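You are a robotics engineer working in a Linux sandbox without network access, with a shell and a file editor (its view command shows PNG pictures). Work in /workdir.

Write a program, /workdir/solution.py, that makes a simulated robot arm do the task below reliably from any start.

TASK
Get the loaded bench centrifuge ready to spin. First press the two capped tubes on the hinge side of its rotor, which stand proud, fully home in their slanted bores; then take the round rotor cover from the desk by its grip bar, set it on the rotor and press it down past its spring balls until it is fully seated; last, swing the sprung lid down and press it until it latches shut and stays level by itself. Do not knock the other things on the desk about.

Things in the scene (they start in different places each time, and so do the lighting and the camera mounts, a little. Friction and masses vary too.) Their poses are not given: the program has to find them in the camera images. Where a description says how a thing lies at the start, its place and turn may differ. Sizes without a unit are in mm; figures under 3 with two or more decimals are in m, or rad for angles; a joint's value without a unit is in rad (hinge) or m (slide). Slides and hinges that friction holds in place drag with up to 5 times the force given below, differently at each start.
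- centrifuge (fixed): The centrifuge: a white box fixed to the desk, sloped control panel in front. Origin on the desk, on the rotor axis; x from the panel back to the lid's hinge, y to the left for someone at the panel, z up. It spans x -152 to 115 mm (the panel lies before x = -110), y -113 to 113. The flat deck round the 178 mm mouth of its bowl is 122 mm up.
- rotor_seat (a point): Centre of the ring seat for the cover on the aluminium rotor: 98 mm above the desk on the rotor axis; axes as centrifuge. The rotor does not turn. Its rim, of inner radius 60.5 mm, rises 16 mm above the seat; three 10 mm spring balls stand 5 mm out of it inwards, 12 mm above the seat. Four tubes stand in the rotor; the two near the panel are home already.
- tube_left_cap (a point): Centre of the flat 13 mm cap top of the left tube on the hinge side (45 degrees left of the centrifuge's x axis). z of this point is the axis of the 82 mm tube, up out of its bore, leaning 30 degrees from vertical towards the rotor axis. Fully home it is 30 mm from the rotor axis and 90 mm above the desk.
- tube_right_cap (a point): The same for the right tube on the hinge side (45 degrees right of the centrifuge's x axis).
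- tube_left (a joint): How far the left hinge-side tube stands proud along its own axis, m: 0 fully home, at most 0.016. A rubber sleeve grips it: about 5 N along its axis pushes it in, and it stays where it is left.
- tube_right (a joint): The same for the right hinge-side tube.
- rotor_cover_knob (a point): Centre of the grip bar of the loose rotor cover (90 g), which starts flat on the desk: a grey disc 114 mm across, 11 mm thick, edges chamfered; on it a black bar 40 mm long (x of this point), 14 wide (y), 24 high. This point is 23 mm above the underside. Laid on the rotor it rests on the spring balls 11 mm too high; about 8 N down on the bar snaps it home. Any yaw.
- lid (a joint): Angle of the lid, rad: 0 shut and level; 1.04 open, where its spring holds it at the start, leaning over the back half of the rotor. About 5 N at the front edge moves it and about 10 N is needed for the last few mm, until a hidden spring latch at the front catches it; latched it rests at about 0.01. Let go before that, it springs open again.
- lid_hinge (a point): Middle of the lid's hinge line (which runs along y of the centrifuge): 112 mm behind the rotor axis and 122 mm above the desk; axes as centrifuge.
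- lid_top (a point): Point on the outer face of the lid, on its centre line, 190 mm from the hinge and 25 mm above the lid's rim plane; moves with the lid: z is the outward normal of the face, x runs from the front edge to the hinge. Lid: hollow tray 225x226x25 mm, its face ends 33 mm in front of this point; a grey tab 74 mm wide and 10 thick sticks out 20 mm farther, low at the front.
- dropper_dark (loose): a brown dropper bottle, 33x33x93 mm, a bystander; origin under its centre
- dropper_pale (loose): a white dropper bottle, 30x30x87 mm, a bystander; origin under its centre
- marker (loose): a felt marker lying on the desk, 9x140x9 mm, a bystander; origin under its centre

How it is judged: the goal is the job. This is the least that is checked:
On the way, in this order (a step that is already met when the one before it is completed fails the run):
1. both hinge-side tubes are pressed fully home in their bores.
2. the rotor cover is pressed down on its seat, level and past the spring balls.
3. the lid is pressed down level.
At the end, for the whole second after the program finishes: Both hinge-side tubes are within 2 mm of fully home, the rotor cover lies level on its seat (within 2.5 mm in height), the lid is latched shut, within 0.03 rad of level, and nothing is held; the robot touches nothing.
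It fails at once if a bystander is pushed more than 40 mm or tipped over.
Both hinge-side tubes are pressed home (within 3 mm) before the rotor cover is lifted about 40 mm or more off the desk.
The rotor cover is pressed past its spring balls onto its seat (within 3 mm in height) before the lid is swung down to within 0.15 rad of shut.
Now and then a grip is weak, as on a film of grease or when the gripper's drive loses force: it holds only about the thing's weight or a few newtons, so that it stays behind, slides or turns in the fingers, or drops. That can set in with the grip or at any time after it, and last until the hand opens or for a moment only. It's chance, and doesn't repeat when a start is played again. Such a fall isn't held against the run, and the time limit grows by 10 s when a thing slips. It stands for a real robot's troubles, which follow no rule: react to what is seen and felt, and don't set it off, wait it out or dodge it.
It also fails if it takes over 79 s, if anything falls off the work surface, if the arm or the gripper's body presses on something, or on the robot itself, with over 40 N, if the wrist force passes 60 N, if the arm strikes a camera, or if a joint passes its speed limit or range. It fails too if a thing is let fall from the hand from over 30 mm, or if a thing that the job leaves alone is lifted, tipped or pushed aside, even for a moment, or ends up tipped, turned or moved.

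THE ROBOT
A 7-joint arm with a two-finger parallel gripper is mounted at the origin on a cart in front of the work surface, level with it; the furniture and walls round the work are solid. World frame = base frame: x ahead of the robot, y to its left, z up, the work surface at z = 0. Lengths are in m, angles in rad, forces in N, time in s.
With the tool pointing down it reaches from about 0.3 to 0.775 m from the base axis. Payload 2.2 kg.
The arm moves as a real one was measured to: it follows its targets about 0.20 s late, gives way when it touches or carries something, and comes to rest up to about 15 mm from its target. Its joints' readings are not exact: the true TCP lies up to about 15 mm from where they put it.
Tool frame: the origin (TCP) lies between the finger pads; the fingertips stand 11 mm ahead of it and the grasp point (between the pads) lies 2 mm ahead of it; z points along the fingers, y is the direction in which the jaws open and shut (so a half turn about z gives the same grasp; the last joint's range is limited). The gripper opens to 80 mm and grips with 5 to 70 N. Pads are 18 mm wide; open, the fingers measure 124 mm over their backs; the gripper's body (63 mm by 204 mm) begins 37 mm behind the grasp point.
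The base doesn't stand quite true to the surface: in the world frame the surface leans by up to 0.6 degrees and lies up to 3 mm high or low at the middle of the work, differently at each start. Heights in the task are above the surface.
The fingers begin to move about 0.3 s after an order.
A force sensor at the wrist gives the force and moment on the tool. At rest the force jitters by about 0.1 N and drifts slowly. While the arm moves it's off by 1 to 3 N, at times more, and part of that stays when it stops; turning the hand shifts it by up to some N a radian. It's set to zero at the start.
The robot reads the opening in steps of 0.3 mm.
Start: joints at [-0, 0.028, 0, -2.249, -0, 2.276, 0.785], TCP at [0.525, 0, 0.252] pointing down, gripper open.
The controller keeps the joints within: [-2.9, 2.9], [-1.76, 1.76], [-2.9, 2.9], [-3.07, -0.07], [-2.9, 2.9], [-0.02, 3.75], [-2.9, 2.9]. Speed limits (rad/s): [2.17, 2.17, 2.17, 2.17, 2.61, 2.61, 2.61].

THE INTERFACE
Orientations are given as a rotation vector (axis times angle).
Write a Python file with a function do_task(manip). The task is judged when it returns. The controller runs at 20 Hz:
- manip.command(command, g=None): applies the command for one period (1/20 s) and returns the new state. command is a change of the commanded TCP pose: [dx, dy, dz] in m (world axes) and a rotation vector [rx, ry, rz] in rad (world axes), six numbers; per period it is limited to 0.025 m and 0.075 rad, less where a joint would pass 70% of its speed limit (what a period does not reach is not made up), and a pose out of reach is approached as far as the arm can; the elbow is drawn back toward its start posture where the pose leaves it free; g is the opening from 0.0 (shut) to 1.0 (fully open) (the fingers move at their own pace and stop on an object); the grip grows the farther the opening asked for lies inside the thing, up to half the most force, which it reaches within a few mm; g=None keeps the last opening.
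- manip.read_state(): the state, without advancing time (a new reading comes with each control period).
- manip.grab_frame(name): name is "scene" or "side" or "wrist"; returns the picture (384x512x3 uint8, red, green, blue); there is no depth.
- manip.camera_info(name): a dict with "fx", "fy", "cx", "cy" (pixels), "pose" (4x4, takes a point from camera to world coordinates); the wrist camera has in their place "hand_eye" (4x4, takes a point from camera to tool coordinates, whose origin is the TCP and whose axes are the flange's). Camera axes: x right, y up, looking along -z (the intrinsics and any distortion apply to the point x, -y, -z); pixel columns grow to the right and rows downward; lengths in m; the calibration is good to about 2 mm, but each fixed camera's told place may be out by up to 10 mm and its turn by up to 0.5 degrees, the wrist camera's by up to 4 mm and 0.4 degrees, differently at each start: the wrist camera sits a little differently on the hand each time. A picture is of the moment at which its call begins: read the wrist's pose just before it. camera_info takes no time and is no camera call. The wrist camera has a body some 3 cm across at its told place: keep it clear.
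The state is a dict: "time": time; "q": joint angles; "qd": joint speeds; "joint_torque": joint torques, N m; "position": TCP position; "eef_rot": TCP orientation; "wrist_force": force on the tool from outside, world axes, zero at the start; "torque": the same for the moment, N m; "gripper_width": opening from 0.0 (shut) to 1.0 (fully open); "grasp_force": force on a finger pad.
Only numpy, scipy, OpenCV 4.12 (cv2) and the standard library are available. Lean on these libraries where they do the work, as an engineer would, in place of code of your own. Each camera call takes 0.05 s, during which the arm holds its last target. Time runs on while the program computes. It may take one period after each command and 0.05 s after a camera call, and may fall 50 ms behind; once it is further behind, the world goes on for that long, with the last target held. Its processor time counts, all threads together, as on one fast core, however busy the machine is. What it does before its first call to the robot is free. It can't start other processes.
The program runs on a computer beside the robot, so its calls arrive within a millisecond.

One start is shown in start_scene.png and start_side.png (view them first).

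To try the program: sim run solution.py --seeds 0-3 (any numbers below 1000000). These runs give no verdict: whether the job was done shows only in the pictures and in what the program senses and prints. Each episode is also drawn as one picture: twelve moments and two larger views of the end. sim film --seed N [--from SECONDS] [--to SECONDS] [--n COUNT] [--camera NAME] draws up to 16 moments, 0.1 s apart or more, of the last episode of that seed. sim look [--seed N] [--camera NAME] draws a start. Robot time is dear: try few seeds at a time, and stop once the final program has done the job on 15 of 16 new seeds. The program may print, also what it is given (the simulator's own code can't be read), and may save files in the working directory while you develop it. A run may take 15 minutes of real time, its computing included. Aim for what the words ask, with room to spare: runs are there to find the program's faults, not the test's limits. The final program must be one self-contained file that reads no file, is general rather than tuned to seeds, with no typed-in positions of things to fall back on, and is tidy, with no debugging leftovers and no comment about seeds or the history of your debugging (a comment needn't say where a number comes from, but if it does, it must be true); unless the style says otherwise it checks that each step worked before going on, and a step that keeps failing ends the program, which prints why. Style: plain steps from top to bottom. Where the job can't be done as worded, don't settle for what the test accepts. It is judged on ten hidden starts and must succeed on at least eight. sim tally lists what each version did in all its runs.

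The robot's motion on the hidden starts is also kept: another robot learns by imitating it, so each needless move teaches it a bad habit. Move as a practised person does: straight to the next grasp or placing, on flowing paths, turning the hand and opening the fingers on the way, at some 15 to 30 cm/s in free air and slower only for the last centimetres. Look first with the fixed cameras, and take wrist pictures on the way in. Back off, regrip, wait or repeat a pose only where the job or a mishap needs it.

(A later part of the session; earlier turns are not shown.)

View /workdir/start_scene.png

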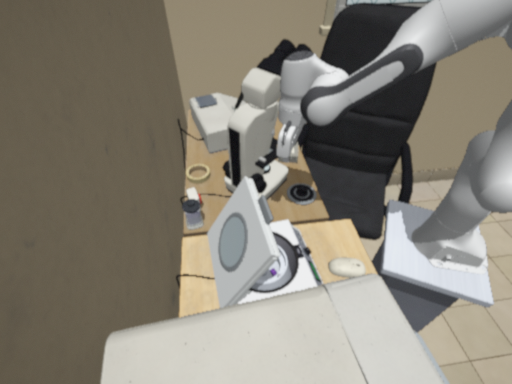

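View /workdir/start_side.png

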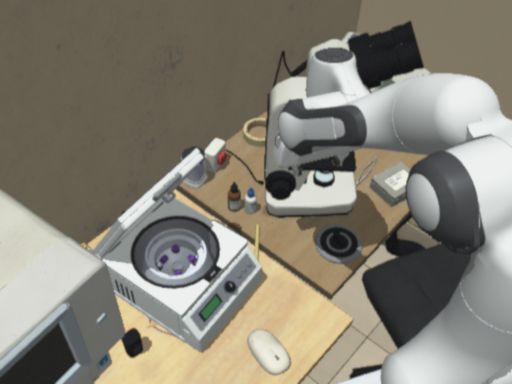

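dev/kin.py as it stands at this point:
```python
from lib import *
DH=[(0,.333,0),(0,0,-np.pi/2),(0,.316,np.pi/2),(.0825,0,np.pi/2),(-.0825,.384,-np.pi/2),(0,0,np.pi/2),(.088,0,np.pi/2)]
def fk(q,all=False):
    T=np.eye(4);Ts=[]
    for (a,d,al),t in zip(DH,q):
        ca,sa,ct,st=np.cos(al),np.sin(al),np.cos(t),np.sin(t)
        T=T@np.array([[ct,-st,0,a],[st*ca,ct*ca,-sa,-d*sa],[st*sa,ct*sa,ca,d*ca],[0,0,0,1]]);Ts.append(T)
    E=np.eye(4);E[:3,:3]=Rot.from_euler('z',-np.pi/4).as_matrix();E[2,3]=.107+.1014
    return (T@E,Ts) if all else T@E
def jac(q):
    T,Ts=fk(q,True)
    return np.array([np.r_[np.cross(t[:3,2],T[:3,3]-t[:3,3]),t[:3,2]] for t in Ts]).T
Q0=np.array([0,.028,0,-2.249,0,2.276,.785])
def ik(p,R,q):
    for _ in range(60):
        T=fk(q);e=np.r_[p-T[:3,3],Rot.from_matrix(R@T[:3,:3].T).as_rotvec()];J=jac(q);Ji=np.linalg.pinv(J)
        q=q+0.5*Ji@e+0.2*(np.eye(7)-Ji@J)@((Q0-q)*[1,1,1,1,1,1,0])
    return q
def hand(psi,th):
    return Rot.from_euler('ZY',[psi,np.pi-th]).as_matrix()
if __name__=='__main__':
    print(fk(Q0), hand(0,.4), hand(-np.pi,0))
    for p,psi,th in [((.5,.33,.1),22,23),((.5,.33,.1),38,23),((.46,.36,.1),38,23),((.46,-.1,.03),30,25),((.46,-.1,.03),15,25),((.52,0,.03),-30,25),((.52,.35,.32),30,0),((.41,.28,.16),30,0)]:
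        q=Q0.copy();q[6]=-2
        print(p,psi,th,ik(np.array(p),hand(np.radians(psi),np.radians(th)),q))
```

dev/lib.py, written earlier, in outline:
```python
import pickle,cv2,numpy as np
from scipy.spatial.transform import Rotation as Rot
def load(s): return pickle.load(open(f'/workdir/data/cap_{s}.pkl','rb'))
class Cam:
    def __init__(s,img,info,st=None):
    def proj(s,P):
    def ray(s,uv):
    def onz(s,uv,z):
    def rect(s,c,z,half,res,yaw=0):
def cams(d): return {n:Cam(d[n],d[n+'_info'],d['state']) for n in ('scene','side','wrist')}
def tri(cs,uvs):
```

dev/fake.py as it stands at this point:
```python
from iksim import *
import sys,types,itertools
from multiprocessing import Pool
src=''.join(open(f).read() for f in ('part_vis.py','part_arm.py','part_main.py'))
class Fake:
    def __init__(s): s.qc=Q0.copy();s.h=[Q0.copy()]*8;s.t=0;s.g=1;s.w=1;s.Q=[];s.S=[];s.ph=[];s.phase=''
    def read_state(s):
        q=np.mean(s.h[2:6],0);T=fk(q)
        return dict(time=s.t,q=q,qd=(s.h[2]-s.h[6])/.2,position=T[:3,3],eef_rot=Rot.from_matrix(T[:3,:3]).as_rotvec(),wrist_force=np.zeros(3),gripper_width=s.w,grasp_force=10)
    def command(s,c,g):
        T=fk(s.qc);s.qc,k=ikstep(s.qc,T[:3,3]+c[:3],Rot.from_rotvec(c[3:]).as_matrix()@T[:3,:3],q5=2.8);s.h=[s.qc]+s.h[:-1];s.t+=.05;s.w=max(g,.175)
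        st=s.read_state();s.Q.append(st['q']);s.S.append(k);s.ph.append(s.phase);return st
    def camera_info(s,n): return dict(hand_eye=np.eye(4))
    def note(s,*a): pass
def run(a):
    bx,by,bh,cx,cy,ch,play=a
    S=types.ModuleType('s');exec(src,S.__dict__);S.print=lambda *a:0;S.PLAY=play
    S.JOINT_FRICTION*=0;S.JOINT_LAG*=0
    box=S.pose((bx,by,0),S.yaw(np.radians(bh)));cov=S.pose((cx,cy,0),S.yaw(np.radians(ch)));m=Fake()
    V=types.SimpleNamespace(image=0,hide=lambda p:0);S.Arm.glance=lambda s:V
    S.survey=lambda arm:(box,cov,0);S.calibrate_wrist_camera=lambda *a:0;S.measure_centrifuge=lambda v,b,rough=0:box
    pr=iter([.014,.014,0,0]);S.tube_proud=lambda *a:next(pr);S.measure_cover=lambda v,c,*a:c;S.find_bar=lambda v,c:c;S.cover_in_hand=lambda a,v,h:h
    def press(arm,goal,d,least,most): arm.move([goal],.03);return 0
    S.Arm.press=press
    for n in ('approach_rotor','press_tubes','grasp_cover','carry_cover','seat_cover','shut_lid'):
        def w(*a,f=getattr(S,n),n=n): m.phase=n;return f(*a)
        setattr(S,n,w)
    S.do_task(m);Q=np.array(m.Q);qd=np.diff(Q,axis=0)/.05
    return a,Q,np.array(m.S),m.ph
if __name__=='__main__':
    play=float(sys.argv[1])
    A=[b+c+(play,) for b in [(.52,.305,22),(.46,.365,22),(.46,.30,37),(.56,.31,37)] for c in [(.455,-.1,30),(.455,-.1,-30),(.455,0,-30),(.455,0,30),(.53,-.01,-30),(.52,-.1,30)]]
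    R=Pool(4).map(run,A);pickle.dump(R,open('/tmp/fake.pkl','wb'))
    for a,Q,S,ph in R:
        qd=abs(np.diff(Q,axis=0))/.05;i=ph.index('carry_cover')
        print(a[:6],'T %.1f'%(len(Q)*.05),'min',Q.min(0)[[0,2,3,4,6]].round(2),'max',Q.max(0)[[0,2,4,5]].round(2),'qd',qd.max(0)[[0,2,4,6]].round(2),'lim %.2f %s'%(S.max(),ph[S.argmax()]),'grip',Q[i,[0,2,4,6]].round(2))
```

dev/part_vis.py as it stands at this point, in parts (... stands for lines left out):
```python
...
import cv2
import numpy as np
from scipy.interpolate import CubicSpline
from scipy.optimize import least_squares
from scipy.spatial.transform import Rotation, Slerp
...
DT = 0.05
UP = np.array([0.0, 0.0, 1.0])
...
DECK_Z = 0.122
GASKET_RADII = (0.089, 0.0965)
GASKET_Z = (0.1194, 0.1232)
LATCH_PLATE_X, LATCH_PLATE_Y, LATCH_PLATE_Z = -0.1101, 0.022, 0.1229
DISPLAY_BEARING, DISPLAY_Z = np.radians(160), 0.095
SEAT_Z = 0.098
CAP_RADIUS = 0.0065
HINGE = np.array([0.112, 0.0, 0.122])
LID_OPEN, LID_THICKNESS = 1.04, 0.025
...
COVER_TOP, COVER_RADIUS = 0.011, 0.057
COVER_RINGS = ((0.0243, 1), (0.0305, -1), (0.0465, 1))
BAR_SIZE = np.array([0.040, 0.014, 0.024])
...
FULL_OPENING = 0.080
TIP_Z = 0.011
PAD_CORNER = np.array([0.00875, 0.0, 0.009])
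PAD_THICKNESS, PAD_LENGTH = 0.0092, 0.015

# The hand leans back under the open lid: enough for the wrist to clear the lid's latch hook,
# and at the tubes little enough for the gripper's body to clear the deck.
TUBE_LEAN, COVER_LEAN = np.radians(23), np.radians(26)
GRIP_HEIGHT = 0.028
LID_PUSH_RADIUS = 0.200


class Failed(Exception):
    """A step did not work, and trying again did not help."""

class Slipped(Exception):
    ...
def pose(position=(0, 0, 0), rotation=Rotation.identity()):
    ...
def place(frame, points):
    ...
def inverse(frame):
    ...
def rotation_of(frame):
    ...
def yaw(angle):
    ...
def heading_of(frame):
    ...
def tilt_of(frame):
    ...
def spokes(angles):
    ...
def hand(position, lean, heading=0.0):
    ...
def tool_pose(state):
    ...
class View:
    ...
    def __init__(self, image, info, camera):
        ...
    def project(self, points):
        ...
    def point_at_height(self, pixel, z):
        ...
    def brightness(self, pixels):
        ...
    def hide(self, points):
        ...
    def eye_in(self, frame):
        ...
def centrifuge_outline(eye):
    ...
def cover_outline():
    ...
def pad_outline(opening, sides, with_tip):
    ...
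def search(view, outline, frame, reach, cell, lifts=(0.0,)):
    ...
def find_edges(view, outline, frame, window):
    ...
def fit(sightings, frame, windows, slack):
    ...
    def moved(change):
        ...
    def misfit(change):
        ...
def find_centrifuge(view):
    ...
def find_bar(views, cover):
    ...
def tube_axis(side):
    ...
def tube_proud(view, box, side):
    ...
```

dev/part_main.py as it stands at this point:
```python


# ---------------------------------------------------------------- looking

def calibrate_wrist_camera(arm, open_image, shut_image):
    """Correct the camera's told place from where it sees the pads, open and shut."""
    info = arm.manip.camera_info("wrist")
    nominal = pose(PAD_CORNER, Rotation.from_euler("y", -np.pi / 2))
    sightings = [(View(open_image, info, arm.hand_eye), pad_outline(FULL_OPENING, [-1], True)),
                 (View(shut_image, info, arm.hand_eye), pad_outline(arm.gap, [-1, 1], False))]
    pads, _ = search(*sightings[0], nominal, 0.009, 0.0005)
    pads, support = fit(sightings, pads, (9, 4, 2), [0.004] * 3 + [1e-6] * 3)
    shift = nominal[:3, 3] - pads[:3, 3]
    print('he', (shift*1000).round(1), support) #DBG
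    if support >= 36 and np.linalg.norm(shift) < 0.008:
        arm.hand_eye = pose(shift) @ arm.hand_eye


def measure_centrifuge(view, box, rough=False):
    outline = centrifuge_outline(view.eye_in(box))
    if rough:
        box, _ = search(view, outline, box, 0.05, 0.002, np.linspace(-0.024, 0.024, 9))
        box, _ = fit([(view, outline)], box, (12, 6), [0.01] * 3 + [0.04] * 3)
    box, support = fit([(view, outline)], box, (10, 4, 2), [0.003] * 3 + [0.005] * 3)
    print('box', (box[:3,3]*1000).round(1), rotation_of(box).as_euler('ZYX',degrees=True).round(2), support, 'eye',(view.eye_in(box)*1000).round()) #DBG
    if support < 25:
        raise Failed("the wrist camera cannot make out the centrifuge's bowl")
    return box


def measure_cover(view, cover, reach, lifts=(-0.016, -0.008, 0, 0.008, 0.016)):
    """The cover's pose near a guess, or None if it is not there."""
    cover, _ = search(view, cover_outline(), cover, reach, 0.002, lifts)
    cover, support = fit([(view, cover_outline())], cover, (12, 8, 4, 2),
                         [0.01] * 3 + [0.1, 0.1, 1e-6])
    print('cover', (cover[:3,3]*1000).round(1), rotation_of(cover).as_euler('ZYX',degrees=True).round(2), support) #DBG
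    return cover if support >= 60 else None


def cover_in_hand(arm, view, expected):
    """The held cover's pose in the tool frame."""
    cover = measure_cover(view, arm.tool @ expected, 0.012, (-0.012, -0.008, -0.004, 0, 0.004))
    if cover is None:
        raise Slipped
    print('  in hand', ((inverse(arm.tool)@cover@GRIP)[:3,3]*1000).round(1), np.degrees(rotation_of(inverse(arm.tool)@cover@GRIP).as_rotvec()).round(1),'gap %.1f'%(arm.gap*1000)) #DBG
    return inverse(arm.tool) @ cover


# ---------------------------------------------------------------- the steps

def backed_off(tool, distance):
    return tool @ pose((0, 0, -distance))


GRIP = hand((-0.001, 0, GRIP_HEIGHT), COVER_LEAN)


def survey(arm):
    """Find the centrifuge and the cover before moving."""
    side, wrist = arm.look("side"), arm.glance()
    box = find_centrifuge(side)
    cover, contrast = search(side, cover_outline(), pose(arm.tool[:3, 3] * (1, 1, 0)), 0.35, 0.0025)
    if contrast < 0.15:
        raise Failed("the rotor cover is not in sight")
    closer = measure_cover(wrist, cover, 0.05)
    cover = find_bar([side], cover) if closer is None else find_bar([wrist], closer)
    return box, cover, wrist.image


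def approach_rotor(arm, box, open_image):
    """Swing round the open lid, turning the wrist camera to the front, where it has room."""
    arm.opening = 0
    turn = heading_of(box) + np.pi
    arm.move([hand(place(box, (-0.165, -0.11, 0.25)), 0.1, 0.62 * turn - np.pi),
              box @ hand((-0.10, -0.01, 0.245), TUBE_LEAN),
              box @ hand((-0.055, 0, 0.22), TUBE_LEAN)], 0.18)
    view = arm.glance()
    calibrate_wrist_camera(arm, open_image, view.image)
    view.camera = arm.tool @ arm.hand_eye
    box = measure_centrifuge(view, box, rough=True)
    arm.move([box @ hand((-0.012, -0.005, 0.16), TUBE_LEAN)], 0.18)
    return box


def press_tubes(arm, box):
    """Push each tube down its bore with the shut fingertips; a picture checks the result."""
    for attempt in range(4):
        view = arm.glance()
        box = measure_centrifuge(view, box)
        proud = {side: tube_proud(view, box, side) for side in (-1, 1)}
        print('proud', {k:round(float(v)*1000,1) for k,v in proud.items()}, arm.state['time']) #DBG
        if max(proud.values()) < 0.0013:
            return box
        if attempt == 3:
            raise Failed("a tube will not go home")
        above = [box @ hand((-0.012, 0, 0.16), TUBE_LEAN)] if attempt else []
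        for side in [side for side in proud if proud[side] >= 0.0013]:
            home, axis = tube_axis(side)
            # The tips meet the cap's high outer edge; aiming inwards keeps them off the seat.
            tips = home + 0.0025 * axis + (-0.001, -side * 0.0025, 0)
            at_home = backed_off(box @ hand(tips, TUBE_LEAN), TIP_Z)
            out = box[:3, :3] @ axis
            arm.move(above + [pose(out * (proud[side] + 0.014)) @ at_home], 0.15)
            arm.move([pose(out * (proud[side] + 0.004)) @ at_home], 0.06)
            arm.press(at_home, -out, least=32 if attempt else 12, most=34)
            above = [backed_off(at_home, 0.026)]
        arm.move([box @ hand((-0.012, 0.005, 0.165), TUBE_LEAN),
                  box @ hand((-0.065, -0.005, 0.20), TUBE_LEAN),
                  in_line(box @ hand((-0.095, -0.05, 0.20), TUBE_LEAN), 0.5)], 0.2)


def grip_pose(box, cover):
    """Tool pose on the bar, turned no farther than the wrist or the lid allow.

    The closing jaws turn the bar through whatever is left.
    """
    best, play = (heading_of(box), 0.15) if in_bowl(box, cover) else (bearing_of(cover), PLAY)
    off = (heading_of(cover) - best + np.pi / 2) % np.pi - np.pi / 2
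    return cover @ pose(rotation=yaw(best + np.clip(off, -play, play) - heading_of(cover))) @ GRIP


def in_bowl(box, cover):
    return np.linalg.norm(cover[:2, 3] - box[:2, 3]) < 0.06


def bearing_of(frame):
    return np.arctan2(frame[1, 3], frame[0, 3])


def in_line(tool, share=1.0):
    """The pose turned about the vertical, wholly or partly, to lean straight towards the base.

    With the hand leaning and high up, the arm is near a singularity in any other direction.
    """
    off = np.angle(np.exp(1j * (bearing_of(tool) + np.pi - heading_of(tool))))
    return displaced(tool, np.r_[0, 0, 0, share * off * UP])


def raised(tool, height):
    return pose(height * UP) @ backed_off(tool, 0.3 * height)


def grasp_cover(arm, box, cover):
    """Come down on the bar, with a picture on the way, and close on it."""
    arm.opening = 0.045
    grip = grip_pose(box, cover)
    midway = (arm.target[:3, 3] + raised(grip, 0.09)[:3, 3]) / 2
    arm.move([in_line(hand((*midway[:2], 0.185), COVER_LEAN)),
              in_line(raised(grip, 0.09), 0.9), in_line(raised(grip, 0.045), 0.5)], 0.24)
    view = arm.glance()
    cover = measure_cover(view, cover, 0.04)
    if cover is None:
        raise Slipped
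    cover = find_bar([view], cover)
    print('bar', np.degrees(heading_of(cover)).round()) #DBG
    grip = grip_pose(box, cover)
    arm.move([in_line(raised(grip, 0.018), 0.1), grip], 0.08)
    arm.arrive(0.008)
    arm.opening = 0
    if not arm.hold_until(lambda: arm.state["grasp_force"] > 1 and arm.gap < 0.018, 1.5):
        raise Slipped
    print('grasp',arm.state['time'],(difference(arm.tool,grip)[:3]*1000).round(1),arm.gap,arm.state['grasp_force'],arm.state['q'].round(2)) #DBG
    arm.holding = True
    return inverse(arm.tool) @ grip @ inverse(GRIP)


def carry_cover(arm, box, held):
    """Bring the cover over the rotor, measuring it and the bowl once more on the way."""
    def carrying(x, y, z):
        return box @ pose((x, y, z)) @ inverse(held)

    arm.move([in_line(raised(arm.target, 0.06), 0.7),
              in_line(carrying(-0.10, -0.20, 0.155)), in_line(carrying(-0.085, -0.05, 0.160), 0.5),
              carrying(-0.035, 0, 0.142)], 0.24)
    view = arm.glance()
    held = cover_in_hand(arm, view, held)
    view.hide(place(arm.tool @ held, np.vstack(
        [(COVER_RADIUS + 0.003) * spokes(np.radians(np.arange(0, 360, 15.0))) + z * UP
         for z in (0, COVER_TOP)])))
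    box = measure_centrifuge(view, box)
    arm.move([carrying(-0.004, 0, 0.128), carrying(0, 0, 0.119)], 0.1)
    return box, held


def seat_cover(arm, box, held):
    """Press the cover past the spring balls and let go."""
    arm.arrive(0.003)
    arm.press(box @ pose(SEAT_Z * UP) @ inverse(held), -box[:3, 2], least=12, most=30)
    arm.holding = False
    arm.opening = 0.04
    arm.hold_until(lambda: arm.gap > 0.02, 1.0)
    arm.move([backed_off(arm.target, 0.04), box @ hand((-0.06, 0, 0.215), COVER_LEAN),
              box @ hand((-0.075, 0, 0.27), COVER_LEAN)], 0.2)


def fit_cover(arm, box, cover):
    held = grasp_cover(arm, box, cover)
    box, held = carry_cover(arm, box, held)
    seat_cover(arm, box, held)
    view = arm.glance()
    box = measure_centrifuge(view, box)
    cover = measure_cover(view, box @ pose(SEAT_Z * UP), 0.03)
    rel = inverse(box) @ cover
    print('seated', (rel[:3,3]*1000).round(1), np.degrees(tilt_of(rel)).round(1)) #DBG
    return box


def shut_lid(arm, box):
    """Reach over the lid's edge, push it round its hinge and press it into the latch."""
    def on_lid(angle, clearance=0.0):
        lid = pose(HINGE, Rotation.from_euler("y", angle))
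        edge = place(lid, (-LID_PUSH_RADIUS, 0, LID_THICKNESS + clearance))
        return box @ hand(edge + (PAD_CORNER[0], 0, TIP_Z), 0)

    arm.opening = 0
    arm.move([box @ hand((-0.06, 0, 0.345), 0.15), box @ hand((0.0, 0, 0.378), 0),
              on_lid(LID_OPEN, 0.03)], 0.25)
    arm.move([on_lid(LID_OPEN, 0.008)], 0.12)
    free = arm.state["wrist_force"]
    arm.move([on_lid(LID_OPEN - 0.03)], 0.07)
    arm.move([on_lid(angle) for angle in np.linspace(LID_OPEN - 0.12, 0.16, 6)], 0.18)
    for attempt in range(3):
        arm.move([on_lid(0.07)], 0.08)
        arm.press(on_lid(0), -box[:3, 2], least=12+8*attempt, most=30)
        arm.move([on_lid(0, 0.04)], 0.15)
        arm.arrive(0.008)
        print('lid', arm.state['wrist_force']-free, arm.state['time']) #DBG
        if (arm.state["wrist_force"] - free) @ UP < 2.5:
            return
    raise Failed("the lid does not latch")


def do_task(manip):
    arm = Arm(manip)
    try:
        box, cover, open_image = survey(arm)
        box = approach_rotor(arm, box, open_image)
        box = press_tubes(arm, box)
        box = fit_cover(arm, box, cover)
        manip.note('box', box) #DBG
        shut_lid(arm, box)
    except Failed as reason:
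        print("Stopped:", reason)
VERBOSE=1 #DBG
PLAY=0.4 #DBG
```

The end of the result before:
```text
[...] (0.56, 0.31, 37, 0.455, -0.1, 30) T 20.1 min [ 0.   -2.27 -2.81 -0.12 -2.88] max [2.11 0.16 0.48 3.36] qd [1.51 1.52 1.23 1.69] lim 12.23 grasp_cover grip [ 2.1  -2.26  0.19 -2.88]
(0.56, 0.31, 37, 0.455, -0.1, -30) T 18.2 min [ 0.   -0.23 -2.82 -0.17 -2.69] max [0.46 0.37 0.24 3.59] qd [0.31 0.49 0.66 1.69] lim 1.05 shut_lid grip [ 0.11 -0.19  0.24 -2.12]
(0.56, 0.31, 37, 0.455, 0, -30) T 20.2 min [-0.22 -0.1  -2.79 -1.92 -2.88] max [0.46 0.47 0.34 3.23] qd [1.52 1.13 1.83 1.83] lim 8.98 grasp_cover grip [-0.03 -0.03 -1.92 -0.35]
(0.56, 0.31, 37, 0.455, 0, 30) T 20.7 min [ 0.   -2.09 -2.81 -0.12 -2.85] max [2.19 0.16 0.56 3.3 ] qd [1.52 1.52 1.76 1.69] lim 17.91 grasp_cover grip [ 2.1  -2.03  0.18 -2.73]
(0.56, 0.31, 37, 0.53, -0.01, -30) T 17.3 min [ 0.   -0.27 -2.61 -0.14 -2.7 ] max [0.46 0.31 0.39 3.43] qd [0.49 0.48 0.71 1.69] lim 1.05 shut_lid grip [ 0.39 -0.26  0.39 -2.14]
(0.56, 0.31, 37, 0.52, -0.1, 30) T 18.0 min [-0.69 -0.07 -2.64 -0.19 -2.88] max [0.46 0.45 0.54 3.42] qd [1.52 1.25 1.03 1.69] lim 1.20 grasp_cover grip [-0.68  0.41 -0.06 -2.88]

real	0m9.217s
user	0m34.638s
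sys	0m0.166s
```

```bash
cd /workdir/dev; python3 - <<'E'
from kin import *
for th in (26,12,0):
  print('lean',th)
  for z in (.03,.06,.09,.12,.15,.18,.21):
    o=[]
    for r in (.44,.47,.5,.53,.56):
        q=Q0.copy();q[6]=.785-np.pi;q=ik(np.array([r,0,z]),hand(0,np.radians(th)),q);o.append('%5.2f %4.2f %.3f|'%(q[1],q[5],np.linalg.svd(jac(q))[1][-1]))
    print(z,*o)
R=pickle.load(open('/tmp/fake.pkl','rb'))
for k in (0,7):
  a,Q,S,ph=R[k];print(a)
  for i in range(ph.index('grasp_cover')-10,ph.index('carry_cover'),4):
    T=fk(Q[i]);print(Q[i].round(2),T[:3,3].round(3),'head-az %.0f'%np.degrees(np.arctan2(-T[1,0],-T[0,0])-np.arctan2(T[1,3],T[0,3])),S[i].round(1))
E
```

```text
lean 26
0.03  0.51 3.70 0.185|  0.52 3.63 0.183|  0.55 3.56 0.182|  0.58 3.50 0.181|  0.61 3.44 0.182|
0.06  0.39 3.62 0.162|  0.41 3.56 0.159|  0.44 3.50 0.158|  0.48 3.44 0.158|  0.52 3.38 0.162|
0.09  0.26 3.53 0.130|  0.30 3.48 0.127|  0.34 3.43 0.127|  0.38 3.37 0.131|  0.43 3.32 0.139|
0.12  0.14 3.43 0.086|  0.19 3.39 0.086|  0.24 3.35 0.090|  0.29 3.30 0.101|  0.34 3.25 0.115|
0.15  0.02 3.33 0.034|  0.08 3.30 0.036|  0.14 3.26 0.051|  0.20 3.22 0.072|  0.26 3.18 0.094|
0.18 -0.10 3.22 0.039| -0.02 3.20 0.022|  0.04 3.17 0.035|  0.11 3.14 0.060|  0.18 3.11 0.086|
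0.21 -0.20 3.11 0.097| -0.12 3.10 0.077| -0.04 3.08 0.070|  0.03 3.06 0.078|  0.10 3.03 0.095|
lean 12
0.03  0.40 3.27 0.156|  0.43 3.22 0.165|  0.47 3.16 0.178|  0.51 3.10 0.194|  0.56 3.05 0.212|
0.06  0.29 3.20 0.122|  0.33 3.15 0.140|  0.38 3.09 0.160|  0.43 3.04 0.182|  0.48 2.99 0.203|
0.09  0.18 3.11 0.097|  0.24 3.07 0.124|  0.29 3.02 0.150|  0.34 2.98 0.175|  0.40 2.93 0.199|
0.12  0.08 3.02 0.103|  0.14 2.98 0.127|  0.20 2.95 0.152|  0.26 2.91 0.177|  0.32 2.87 0.201|
0.15 -0.02 2.92 0.141|  0.05 2.90 0.152|  0.12 2.87 0.169|  0.18 2.83 0.189|  0.25 2.80 0.210|
0.18 -0.11 2.83 0.189| -0.03 2.81 0.188|  0.04 2.79 0.196|  0.11 2.76 0.208|  0.18 2.73 0.221|
0.21 -0.20 2.73 0.208| -0.11 2.72 0.222| -0.03 2.70 0.226|  0.05 2.68 0.226|  0.12 2.65 0.220|
lean 0
0.03  0.37 2.93 0.217|  0.42 2.88 0.229|  0.47 2.83 0.224|  0.52 2.78 0.217|  0.57 2.72 0.208|
0.06  0.28 2.86 0.217|  0.33 2.81 0.229|  0.38 2.77 0.225|  0.44 2.72 0.218|  0.49 2.67 0.209|
0.09  0.18 2.78 0.225|  0.24 2.74 0.229|  0.30 2.70 0.225|  0.36 2.65 0.218|  0.43 2.61 0.210|
0.12  0.10 2.70 0.224|  0.16 2.66 0.228|  0.23 2.63 0.225|  0.29 2.59 0.218|  0.36 2.55 0.210|
0.15  0.01 2.61 0.224|  0.09 2.58 0.228|  0.16 2.55 0.224|  0.23 2.52 0.217|  0.30 2.48 0.209|
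0.18 -0.06 2.52 0.225|  0.01 2.50 0.227|  0.09 2.48 0.223|  0.16 2.45 0.216|  0.24 2.41 0.208|
0.21 -0.13 2.44 0.225| -0.05 2.42 0.226|  0.03 2.40 0.222|  0.11 2.38 0.215|  0.19 2.35 0.206|
(0.52, 0.305, 22, 0.455, -0.1, 30, 0.4)
[ 0.6   0.37 -0.08 -2.27 -0.27  3.04 -1.95] [0.519 0.315 0.139] head-az -9 1.0
[ 0.6   0.26 -0.08 -2.35 -0.26  3.   -1.96] [0.5   0.303 0.169] head-az -9 1.0
[ 0.61  0.13 -0.09 -2.46 -0.27  2.99 -1.96] [0.474 0.286 0.19 ] head-az -9 1.0
[ 0.57  0.04 -0.09 -2.56 -0.21  3.   -2.07] [0.458 0.255 0.199] head-az -6 1.0
[ 0.53 -0.01 -0.11 -2.64 -0.15  3.04 -2.18] [0.453 0.216 0.197] head-az -3 1.0
[ 0.48 -0.04 -0.14 -2.71 -0.22  3.08 -2.13] [0.451 0.173 0.193] head-az -3 1.0
[ 0.4  -0.06 -0.18 -2.76 -0.28  3.13 -2.1 ] [0.449 0.128 0.189] head-az -2 1.0
[ 0.32 -0.08 -0.22 -2.81 -0.33  3.17 -2.1 ] [0.447 0.077 0.186] head-az -1 1.0
[ 0.29 -0.1  -0.32 -2.84 -0.3   3.19 -2.16] [0.445 0.022 0.184] head-az 1 1.0
[ 0.35 -0.09 -0.49 -2.84 -0.24  3.22 -2.25] [ 0.442 -0.032  0.179] head-az 3 2.2
[ 0.58 -0.06 -0.78 -2.84 -0.16  3.25 -2.32] [ 0.441 -0.063  0.17 ] head-az 4 10.3
[ 0.88 -0.05 -1.08 -2.84 -0.12  3.26 -2.35] [ 0.442 -0.067  0.166] head-az 4 10.1
[ 1.18 -0.06 -1.37 -2.83 -0.07  3.28 -2.41] [ 0.444 -0.067  0.164] head-az 4 4.7
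[ 1.48 -0.08 -1.67 -2.83 -0.02  3.3  -2.48] [ 0.446 -0.067  0.16 ] head-az 5 1.9
[ 1.79 -0.12 -1.97 -2.82  0.04  3.32 -2.59] [ 0.449 -0.067  0.151] head-az 7 1.0
[ 2.06 -0.18 -2.23 -2.79  0.11  3.35 -2.72] [ 0.451 -0.068  0.134] head-az 11 1.0
[ 2.17 -0.23 -2.34 -2.78  0.14  3.38 -2.79] [ 0.453 -0.069  0.122] head-az 12 1.0
[ 2.18 -0.24 -2.35 -2.77  0.14  3.38 -2.8 ] [ 0.453 -0.07   0.119] head-az 13 1.0
[ 2.18 -0.24 -2.36 -2.77  0.13  3.38 -2.81] [ 0.454 -0.072  0.118] head-az 14 1.0
[ 2.18 -0.25 -2.37 -2.77  0.12  3.38 -2.81] [ 0.454 -0.073  0.116] head-az 14 1.0
[ 2.17 -0.26 -2.37 -2.77  0.11  3.38 -2.82] [ 0.454 -0.074  0.115] head-az 15 1.0
(0.46, 0.365, 22, 0.455, -0.1, -30, 0.4)
[ 0.72  0.34 -0.09 -2.29 -0.56  3.   -1.55] [0.459 0.375 0.139] head-az -17 1.0
[ 0.71  0.23 -0.07 -2.38 -0.53  2.97 -1.58] [0.44  0.363 0.169] head-az -17 1.0
[ 0.72  0.1  -0.06 -2.48 -0.52  2.95 -1.6 ] [0.414 0.346 0.19 ] head-az -18 1.0
[ 0.69  0.   -0.07 -2.59 -0.45  2.98 -1.74] [0.398 0.315 0.199] head-az -13 1.0
[ 0.66 -0.06 -0.1  -2.69 -0.38  3.03 -1.9 ] [0.395 0.276 0.197] head-az -8 1.0
[ 0.59 -0.09 -0.13 -2.75 -0.45  3.07 -1.87] [0.399 0.233 0.193] head-az -7 1.0
[ 0.5  -0.11 -0.17 -2.8  -0.52  3.12 -1.86] [0.405 0.188 0.189] head-az -5 1.0
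[ 0.4  -0.13 -0.2  -2.84 -0.58  3.16 -1.87] [0.412 0.139 0.186] head-az -2 1.0
[ 0.33 -0.14 -0.27 -2.87 -0.58  3.18 -1.91] [0.419 0.085 0.186] head-az -0 1.0
[ 0.28 -0.15 -0.35 -2.87 -0.56  3.19 -1.96] [0.426 0.028 0.185] head-az 1 1.0
[ 0.22 -0.11 -0.42 -2.86 -0.54  3.21 -1.99] [ 0.432 -0.025  0.181] head-az 2 1.2
[ 0.06 -0.04 -0.35 -2.81 -0.65  3.25 -1.87] [ 0.439 -0.061  0.17 ] head-az 1 5.1
[-0.02  0.01 -0.33 -2.74 -1.    3.26 -1.54] [ 0.445 -0.064  0.164] head-az -0 6.8
[ 0.01  0.07 -0.38 -2.65 -1.35  3.27 -1.17] [ 0.45  -0.059  0.159] head-az -3 3.1
[ 0.02  0.11 -0.38 -2.56 -1.67  3.27 -0.81] [ 0.452 -0.056  0.15 ] head-az -4 1.0
[-0.07  0.17 -0.26 -2.49 -1.93  3.23 -0.47] [ 0.452 -0.059  0.133] head-az -7 1.0
[-0.16  0.22 -0.15 -2.45 -2.06  3.18 -0.29] [ 0.453 -0.061  0.116] head-az -9 1.0
[-0.22  0.25 -0.08 -2.43 -2.13  3.16 -0.21] [ 0.454 -0.063  0.105] head-az -10 1.0
[-0.24  0.25 -0.06 -2.43 -2.12  3.15 -0.21] [ 0.454 -0.064  0.102] head-az -10 1.0
[-0.26  0.26 -0.04 -2.43 -2.12  3.14 -0.21] [ 0.454 -0.065  0.1  ] head-az -11 1.0
[-0.28  0.26 -0.03 -2.43 -2.11  3.13 -0.21] [ 0.454 -0.067  0.099] head-az -11 1.0
[-0.29  0.26 -0.01 -2.43 -2.11  3.13 -0.22] [ 0.454 -0.068  0.098] head-az -11 1.0
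```

```bash
cd /workdir/dev; python3 - <<'E'
from lib import *
log,pics=pickle.load(open('/workdir/data/e1.pkl','rb'));p=pics[3]
D=pickle.load(open('../data/a_0.pkl','rb'))
a=cv2.resize(p['side'][100:270,240:400],None,fx=6,fy=6,interpolation=cv2.INTER_CUBIC)
b=cv2.resize(D['pics'][-2]['img'][100:270,240:400],None,fx=6,fy=6,interpolation=cv2.INTER_CUBIC)
c=cv2.resize(p['scene'][110:237,200:320],None,fx=8,fy=8,interpolation=cv2.INTER_CUBIC)
save('z1',(255*(np.hstack([b[:1016],c])/255)**.7).astype(np.uint8))
E
```

View /workdir/pics/z1.png

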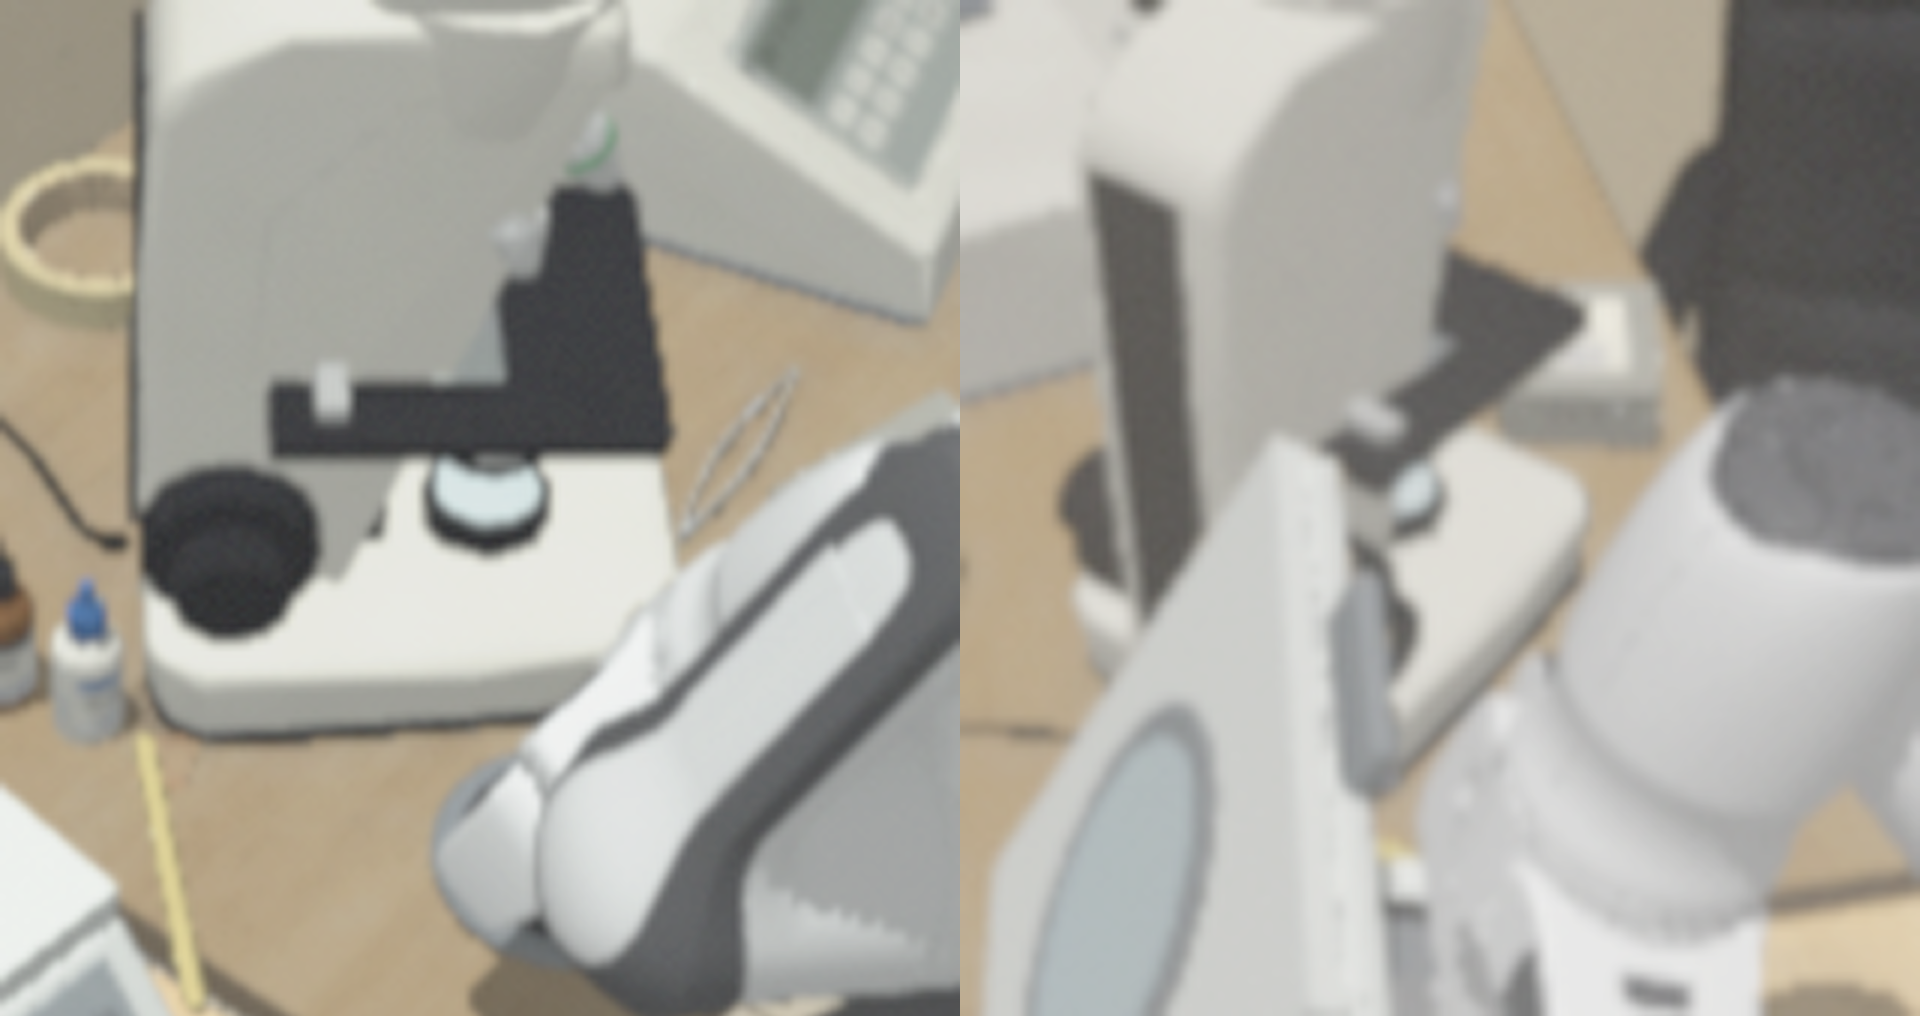

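```bash
cd /workdir/dev; python3 - <<'E'
from lib import *
C=cams(load(0));sd,sc,w=C['side'],C['scene'],C['wrist']
S=lambda x,y:(240+x/6-.42,100+y/6-.42);Q=lambda x,y:(200+(x-960)/8-.44,110+y/8-.44)
print('corner',tri([sd,sc],[S(668,425),Q(1585,315)]),'clip',tri([sd,sc],[S(333,390),Q(1375,418)]),'lamp',tri([sd,sc],[S(488,492),Q(1412,495)]))
print('cover side',sd.onz((335.3,242),.011),sc.onz((289,194),.011))
for z in (.14,.16,.18):
  print(z,'side',sd.onz(S(272,455),z),sd.onz(S(668,452),z),'wrist',w.onz((400,117),z),w.onz((512,163),z),w.onz((245,52),z))
print('knob',w.onz((172,42),.09),w.onz((252,76),.09),sd.onz(S(232,605),.09),'base',w.onz((257,73),.04),w.onz((400,117),.04),sd.onz(S(200,680),.04),sd.onz(S(590,655),.04))
E
```

```text
corner [ 0.5363 -0.0978  0.1749] clip [0.5948 0.0171 0.1848] lamp [ 0.6069 -0.0628  0.0795]
cover side [ 0.467  -0.0423  0.011 ] [ 0.4722 -0.0529  0.011 ]
0.14 side [0.6038 0.0379 0.14  ] [ 0.5502 -0.1091  0.14  ] wrist [ 0.569  -0.0499  0.14  ] [ 0.5455 -0.1109  0.14  ] [0.5993 0.0267 0.14  ]
0.16 side [0.5865 0.0457 0.16  ] [ 0.534  -0.0984  0.16  ] wrist [ 0.572  -0.0423  0.16  ] [ 0.5509 -0.0969  0.16  ] [0.5991 0.0264 0.16  ]
0.18 side [0.5692 0.0535 0.18  ] [ 0.5178 -0.0876  0.18  ] wrist [ 0.575  -0.0347  0.18  ] [ 0.5563 -0.083   0.18  ] [0.599  0.0261 0.18  ]
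knob [0.6051 0.0703 0.09  ] [0.5861 0.0234 0.09  ] [0.5761 0.0646 0.09  ] base [0.5857 0.0197 0.04  ] [ 0.5541 -0.0881  0.04  ] [0.5827 0.0747 0.04  ] [ 0.5389 -0.0807  0.04  ]
```

```bash
cd /workdir/dev; python3 - <<'E'
s=open('part_vis.py').read()
s=s.replace('''TUBE_LEAN, COVER_LEAN = np.radians(23), np.radians(26)
''','''TUBE_LEAN, COVER_LEAN = np.radians(23), np.radians(24)
# On the way it stays more upright: leaning that far, high up, the arm is at a singularity.
TRAVEL_LEAN = np.radians(9)
# It travels at about this distance from the base, short of the tall things on the desk.
TRAVEL_RADIUS = 0.455
''')
open('part_vis.py','w').write(s)
s=open('part_main.py').read()
a=s.index('def in_line');b=s.index('def grasp_cover')
s=s[:a]+'''def travelling(position):
    return hand(position, TRAVEL_LEAN, np.arctan2(position[1], position[0]))


def over_rotor(box, x, y, z, lean):
    """Tool pose in the centrifuge's frame, leaning only as far as the lid overhead requires."""
    return box @ hand((x, y, z), np.interp(x, (-0.08, -0.01), (TRAVEL_LEAN, lean)))


def above_grip(grip, share):
    """A pose on the way between the grip (share 0) and travel at 0.11 m above it (share 1)."""
    position = grip[:3, 3]
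    draw_in = np.clip(1 - TRAVEL_RADIUS / np.linalg.norm(position[:2]), 0.02, 0.14)
    top = travelling(position * (1 - draw_in, 1 - draw_in, 1) + 0.11 * UP)
    return displaced(grip, difference(top, grip) * np.repeat([share, min(1, 1.2 * share)], 3))


'''+s[b:]
s=s.replace('''    midway = (arm.target[:3, 3] + raised(grip, 0.09)[:3, 3]) / 2
    arm.move([in_line(hand((*midway[:2], 0.185), COVER_LEAN)),
              in_line(raised(grip, 0.09), 0.9), in_line(raised(grip, 0.045), 0.5)], 0.24)
''','''    midway = (arm.target[:3, 3] + above_grip(grip, 1)[:3, 3]) / 2
    arm.move([travelling((*midway[:2], 0.185)), above_grip(grip, 1), above_grip(grip, 0.5)], 0.24)
''').replace('''    arm.move([in_line(raised(grip, 0.018), 0.1), grip], 0.08)
''','''    arm.move([above_grip(grip, 0.2)], 0.12)
    arm.move([grip], 0.06)
''').replace('''    arm.move([in_line(raised(arm.target, 0.06), 0.7),
              in_line(carrying(-0.10, -0.20, 0.155)), in_line(carrying(-0.085, -0.05, 0.160), 0.5),
              carrying(-0.035, 0, 0.142)], 0.24)
''','''    arm.move([above_grip(arm.target, 0.3)], 0.15)
    arm.move([above_grip(grip, 0.8), travelling(place(box, (-0.10, -0.20, 0.19))),
              over_rotor(box, -0.08, -0.05, 0.195, COVER_LEAN),
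              over_rotor(box, -0.035, 0, 0.175, COVER_LEAN)], 0.24)
''').replace('''        return box @ pose((x, y, z)) @ inverse(held)

''','''        return box @ pose((x, y, z)) @ inverse(held)

    grip = arm.target
''').replace('''              box @ hand((-0.10, -0.01, 0.245), TUBE_LEAN),
              box @ hand((-0.055, 0, 0.22), TUBE_LEAN)], 0.18)''','''              over_rotor(box, -0.11, -0.015, 0.245, TUBE_LEAN),
              over_rotor(box, -0.06, 0, 0.22, TUBE_LEAN)], 0.18)''').replace('''                  box @ hand((-0.065, -0.005, 0.20), TUBE_LEAN),
                  in_line(box @ hand((-0.095, -0.05, 0.20), TUBE_LEAN), 0.5)], 0.2)''','''                  over_rotor(box, -0.06, -0.005, 0.20, TUBE_LEAN),
                  over_rotor(box, -0.09, -0.05, 0.205, TUBE_LEAN)], 0.2)''').replace('''box @ hand((-0.06, 0, 0.215), COVER_LEAN),
              box @ hand((-0.075, 0, 0.27), COVER_LEAN)], 0.2)''','''over_rotor(box, -0.06, 0, 0.21, COVER_LEAN),
              over_rotor(box, -0.075, 0, 0.27, COVER_LEAN)], 0.2)''').replace("box @ hand((-0.06, 0, 0.345), 0.15)","box @ hand((-0.06, 0, 0.345), 0.07)")
open('part_main.py','w').write(s)
E
sed -i 's/(.46,.30,37)/(.475,.31,37)/' fake.py; python3 fake.py 0.35
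```

```text
(0.52, 0.305, 22, 0.455, -0.1, 30) T 19.4 min [-0.73 -0.4  -2.68 -0.48 -2.88] max [0.66 0.44 0.47 3.47] qd [1.52 1.46 1.81 1.81] lim 2.54 grasp_cover grip [-0.72  0.44  0.05 -2.88]
(0.52, 0.305, 22, 0.455, -0.1, -30) T 17.8 min [ 0.   -0.4  -2.68 -0.24 -2.43] max [0.66 0.08 0.37 3.54] qd [0.54 0.79 0.99 1.3 ] lim 1.00 approach_rotor grip [ 0.02 -0.09  0.37 -2.26]
(0.52, 0.305, 22, 0.455, 0, -30) T 17.1 min [ 0.   -0.29 -2.71 -0.24 -2.36] max [0.66 0.08 0.24 3.54] qd [0.48 0.28 0.53 1.3 ] lim 1.00 approach_rotor grip [ 0.36 -0.23  0.24 -2.08]
(0.52, 0.305, 22, 0.455, 0, 30) T 18.7 min [-0.53 -0.29 -2.71 -0.44 -2.88] max [0.66 0.47 0.45 3.5 ] qd [1.52 1.47 1.76 1.78] lim 2.23 grasp_cover grip [-0.53  0.45  0.03 -2.88]
(0.52, 0.305, 22, 0.53, -0.01, -30) T 17.4 min [ 0.   -0.3  -2.67 -0.24 -2.38] max [0.66 0.08 0.3  3.39] qd [0.34 0.28 0.54 1.3 ] lim 1.00 approach_rotor grip [ 0.34 -0.24  0.3  -2.14]
(0.52, 0.305, 22, 0.52, -0.1, 30) T 17.9 min [-0.61 -0.38 -2.7  -0.48 -2.88] max [0.66 0.37 0.47 3.38] qd [1.52 1.44 1.72 1.75] lim 1.67 grasp_cover grip [-0.61  0.37  0.04 -2.88]
(0.46, 0.365, 22, 0.455, -0.1, 30) T 19.8 min [-0.72 -0.52 -2.73 -0.65 -2.88] max [0.85 0.45 0.48 3.42] qd [1.52 1.5  1.76 1.65] lim 2.95 grasp_cover grip [-0.71  0.45  0.1  -2.88]
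(0.46, 0.365, 22, 0.455, -0.1, -30) T 18.2 min [-0.05 -0.52 -2.73 -0.5  -2.54] max [0.87 0.13 0.48 3.55] qd [1.06 1.36 1.48 1.28] lim 1.07 carry_cover grip [-0.05 -0.    0.47 -2.37]
(0.46, 0.365, 22, 0.455, 0, -30) T 17.4 min [ 0.   -0.41 -2.71 -0.5  -2.39] max [0.85 0.13 0.34 3.54] qd [0.45 0.71 0.94 1.28] lim 1.00 approach_rotor grip [ 0.3  -0.15  0.34 -2.18]
(0.46, 0.365, 22, 0.455, 0, 30) T 18.9 min [-0.54 -0.41 -2.71 -0.64 -2.88] max [0.85 0.48 0.47 3.45] qd [1.52 1.49 1.83 1.76] lim 2.87 grasp_cover grip [-0.54  0.48  0.09 -2.88]
(0.46, 0.365, 22, 0.53, -0.01, -30) T 17.8 min [ 0.   -0.41 -2.71 -0.5  -2.44] max [0.85 0.13 0.41 3.39] qd [0.36 0.57 0.94 1.28] lim 1.00 approach_rotor grip [ 0.31 -0.2   0.41 -2.25]
(0.46, 0.365, 22, 0.52, -0.1, 30) T 19.9 min [-0.63 -0.5  -2.74 -0.79 -2.88] max [0.85 0.43 0.49 3.38] qd [1.52 1.47 1.81 1.76] lim 2.01 grasp_cover grip [-0.63  0.38  0.03 -2.88]
(0.475, 0.31, 37, 0.455, -0.1, 30) T 19.6 min [-0.72 -0.42 -2.69 -0.2  -2.88] max [0.64 0.45 0.48 3.46] qd [1.52 1.48 1.81 1.8 ] lim 2.65 grasp_cover grip [-0.72  0.45  0.06 -2.88]
(0.475, 0.31, 37, 0.455, -0.1, -30) T 18.0 min [ 0.   -0.42 -2.69 -0.11 -2.67] max [0.64 0.09 0.38 3.54] qd [0.61 0.88 1.09 1.28] lim 1.00 approach_rotor grip [ 0.   -0.07  0.38 -2.28]
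(0.475, 0.31, 37, 0.455, 0, -30) T 17.3 min [ 0.   -0.32 -2.71 -0.11 -2.67] max [0.64 0.1  0.27 3.54] qd [0.41 0.3  0.52 1.28] lim 1.00 approach_rotor grip [ 0.35 -0.21  0.27 -2.1 ]
(0.475, 0.31, 37, 0.455, 0, 30) T 18.9 min [-0.53 -0.32 -2.72 -0.13 -2.88] max [0.64 0.47 0.45 3.49] qd [1.52 1.47 1.79 1.79] lim 2.39 grasp_cover grip [-0.53  0.46  0.04 -2.88]
(0.475, 0.31, 37, 0.53, -0.01, -30) T 17.6 min [ 0.   -0.33 -2.68 -0.11 -2.67] max [0.64 0.1  0.33 3.39] qd [0.41 0.34 0.65 1.28] lim 1.00 approach_rotor grip [ 0.33 -0.23  0.33 -2.17]
(0.475, 0.31, 37, 0.52, -0.1, 30) T 18.4 min [-0.62 -0.41 -2.71 -0.15 -2.88] max [0.64 0.38 0.47 3.38] qd [1.52 1.45 1.75 1.76] lim 1.72 grasp_cover grip [-0.62  0.37  0.03 -2.88]
(0.56, 0.31, 37, 0.455, -0.1, 30) T 18.3 min [-0.71 -0.15 -2.67 -0.15 -2.88] max [0.41 0.44 0.4  3.5 ] qd [1.52 1.47 1.5  1.72] lim 1.53 carry_cover grip [-0.71  0.42  0.02 -2.88]
(0.56, 0.31, 37, 0.455, -0.1, -30) T 18.2 min [-0.12 -0.26 -2.68 -0.14 -2.61] max [0.41 0.3  0.15 3.53] qd [0.86 0.71 0.53 1.32] lim 1.00 approach_rotor grip [ 0.14 -0.25  0.15 -2.05]
(0.56, 0.31, 37, 0.455, 0, -30) T 17.7 min [-0.03 -0.4  -2.71 -0.2  -2.61] max [0.49 0.31 0.04 3.53] qd [1.49 1.37 0.8  1.32] lim 1.58 carry_cover grip [ 0.49 -0.4   0.02 -1.86]
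(0.56, 0.31, 37, 0.455, 0, 30) T 17.6 min [-0.5  -0.05 -2.71 -0.12 -2.88] max [0.41 0.45 0.36 3.53] qd [1.51 1.49 1.36 1.66] lim 1.67 carry_cover grip [-0.5   0.42  0.01 -2.88]
(0.56, 0.31, 37, 0.53, -0.01, -30) T 17.8 min [ 0.   -0.33 -2.65 -0.13 -2.61] max [0.41 0.29 0.07 3.39] qd [1.03 0.92 0.42 1.32] lim 1.00 approach_rotor grip [ 0.38 -0.33  0.07 -1.93]
(0.56, 0.31, 37, 0.52, -0.1, 30) T 18.4 min [-0.61 -0.14 -2.67 -0.13 -2.88] max [0.41 0.37 0.36 3.39] qd [1.3  1.22 1.16 1.45] lim 1.01 carry_cover grip [-0.6   0.37  0.04 -2.88]
```

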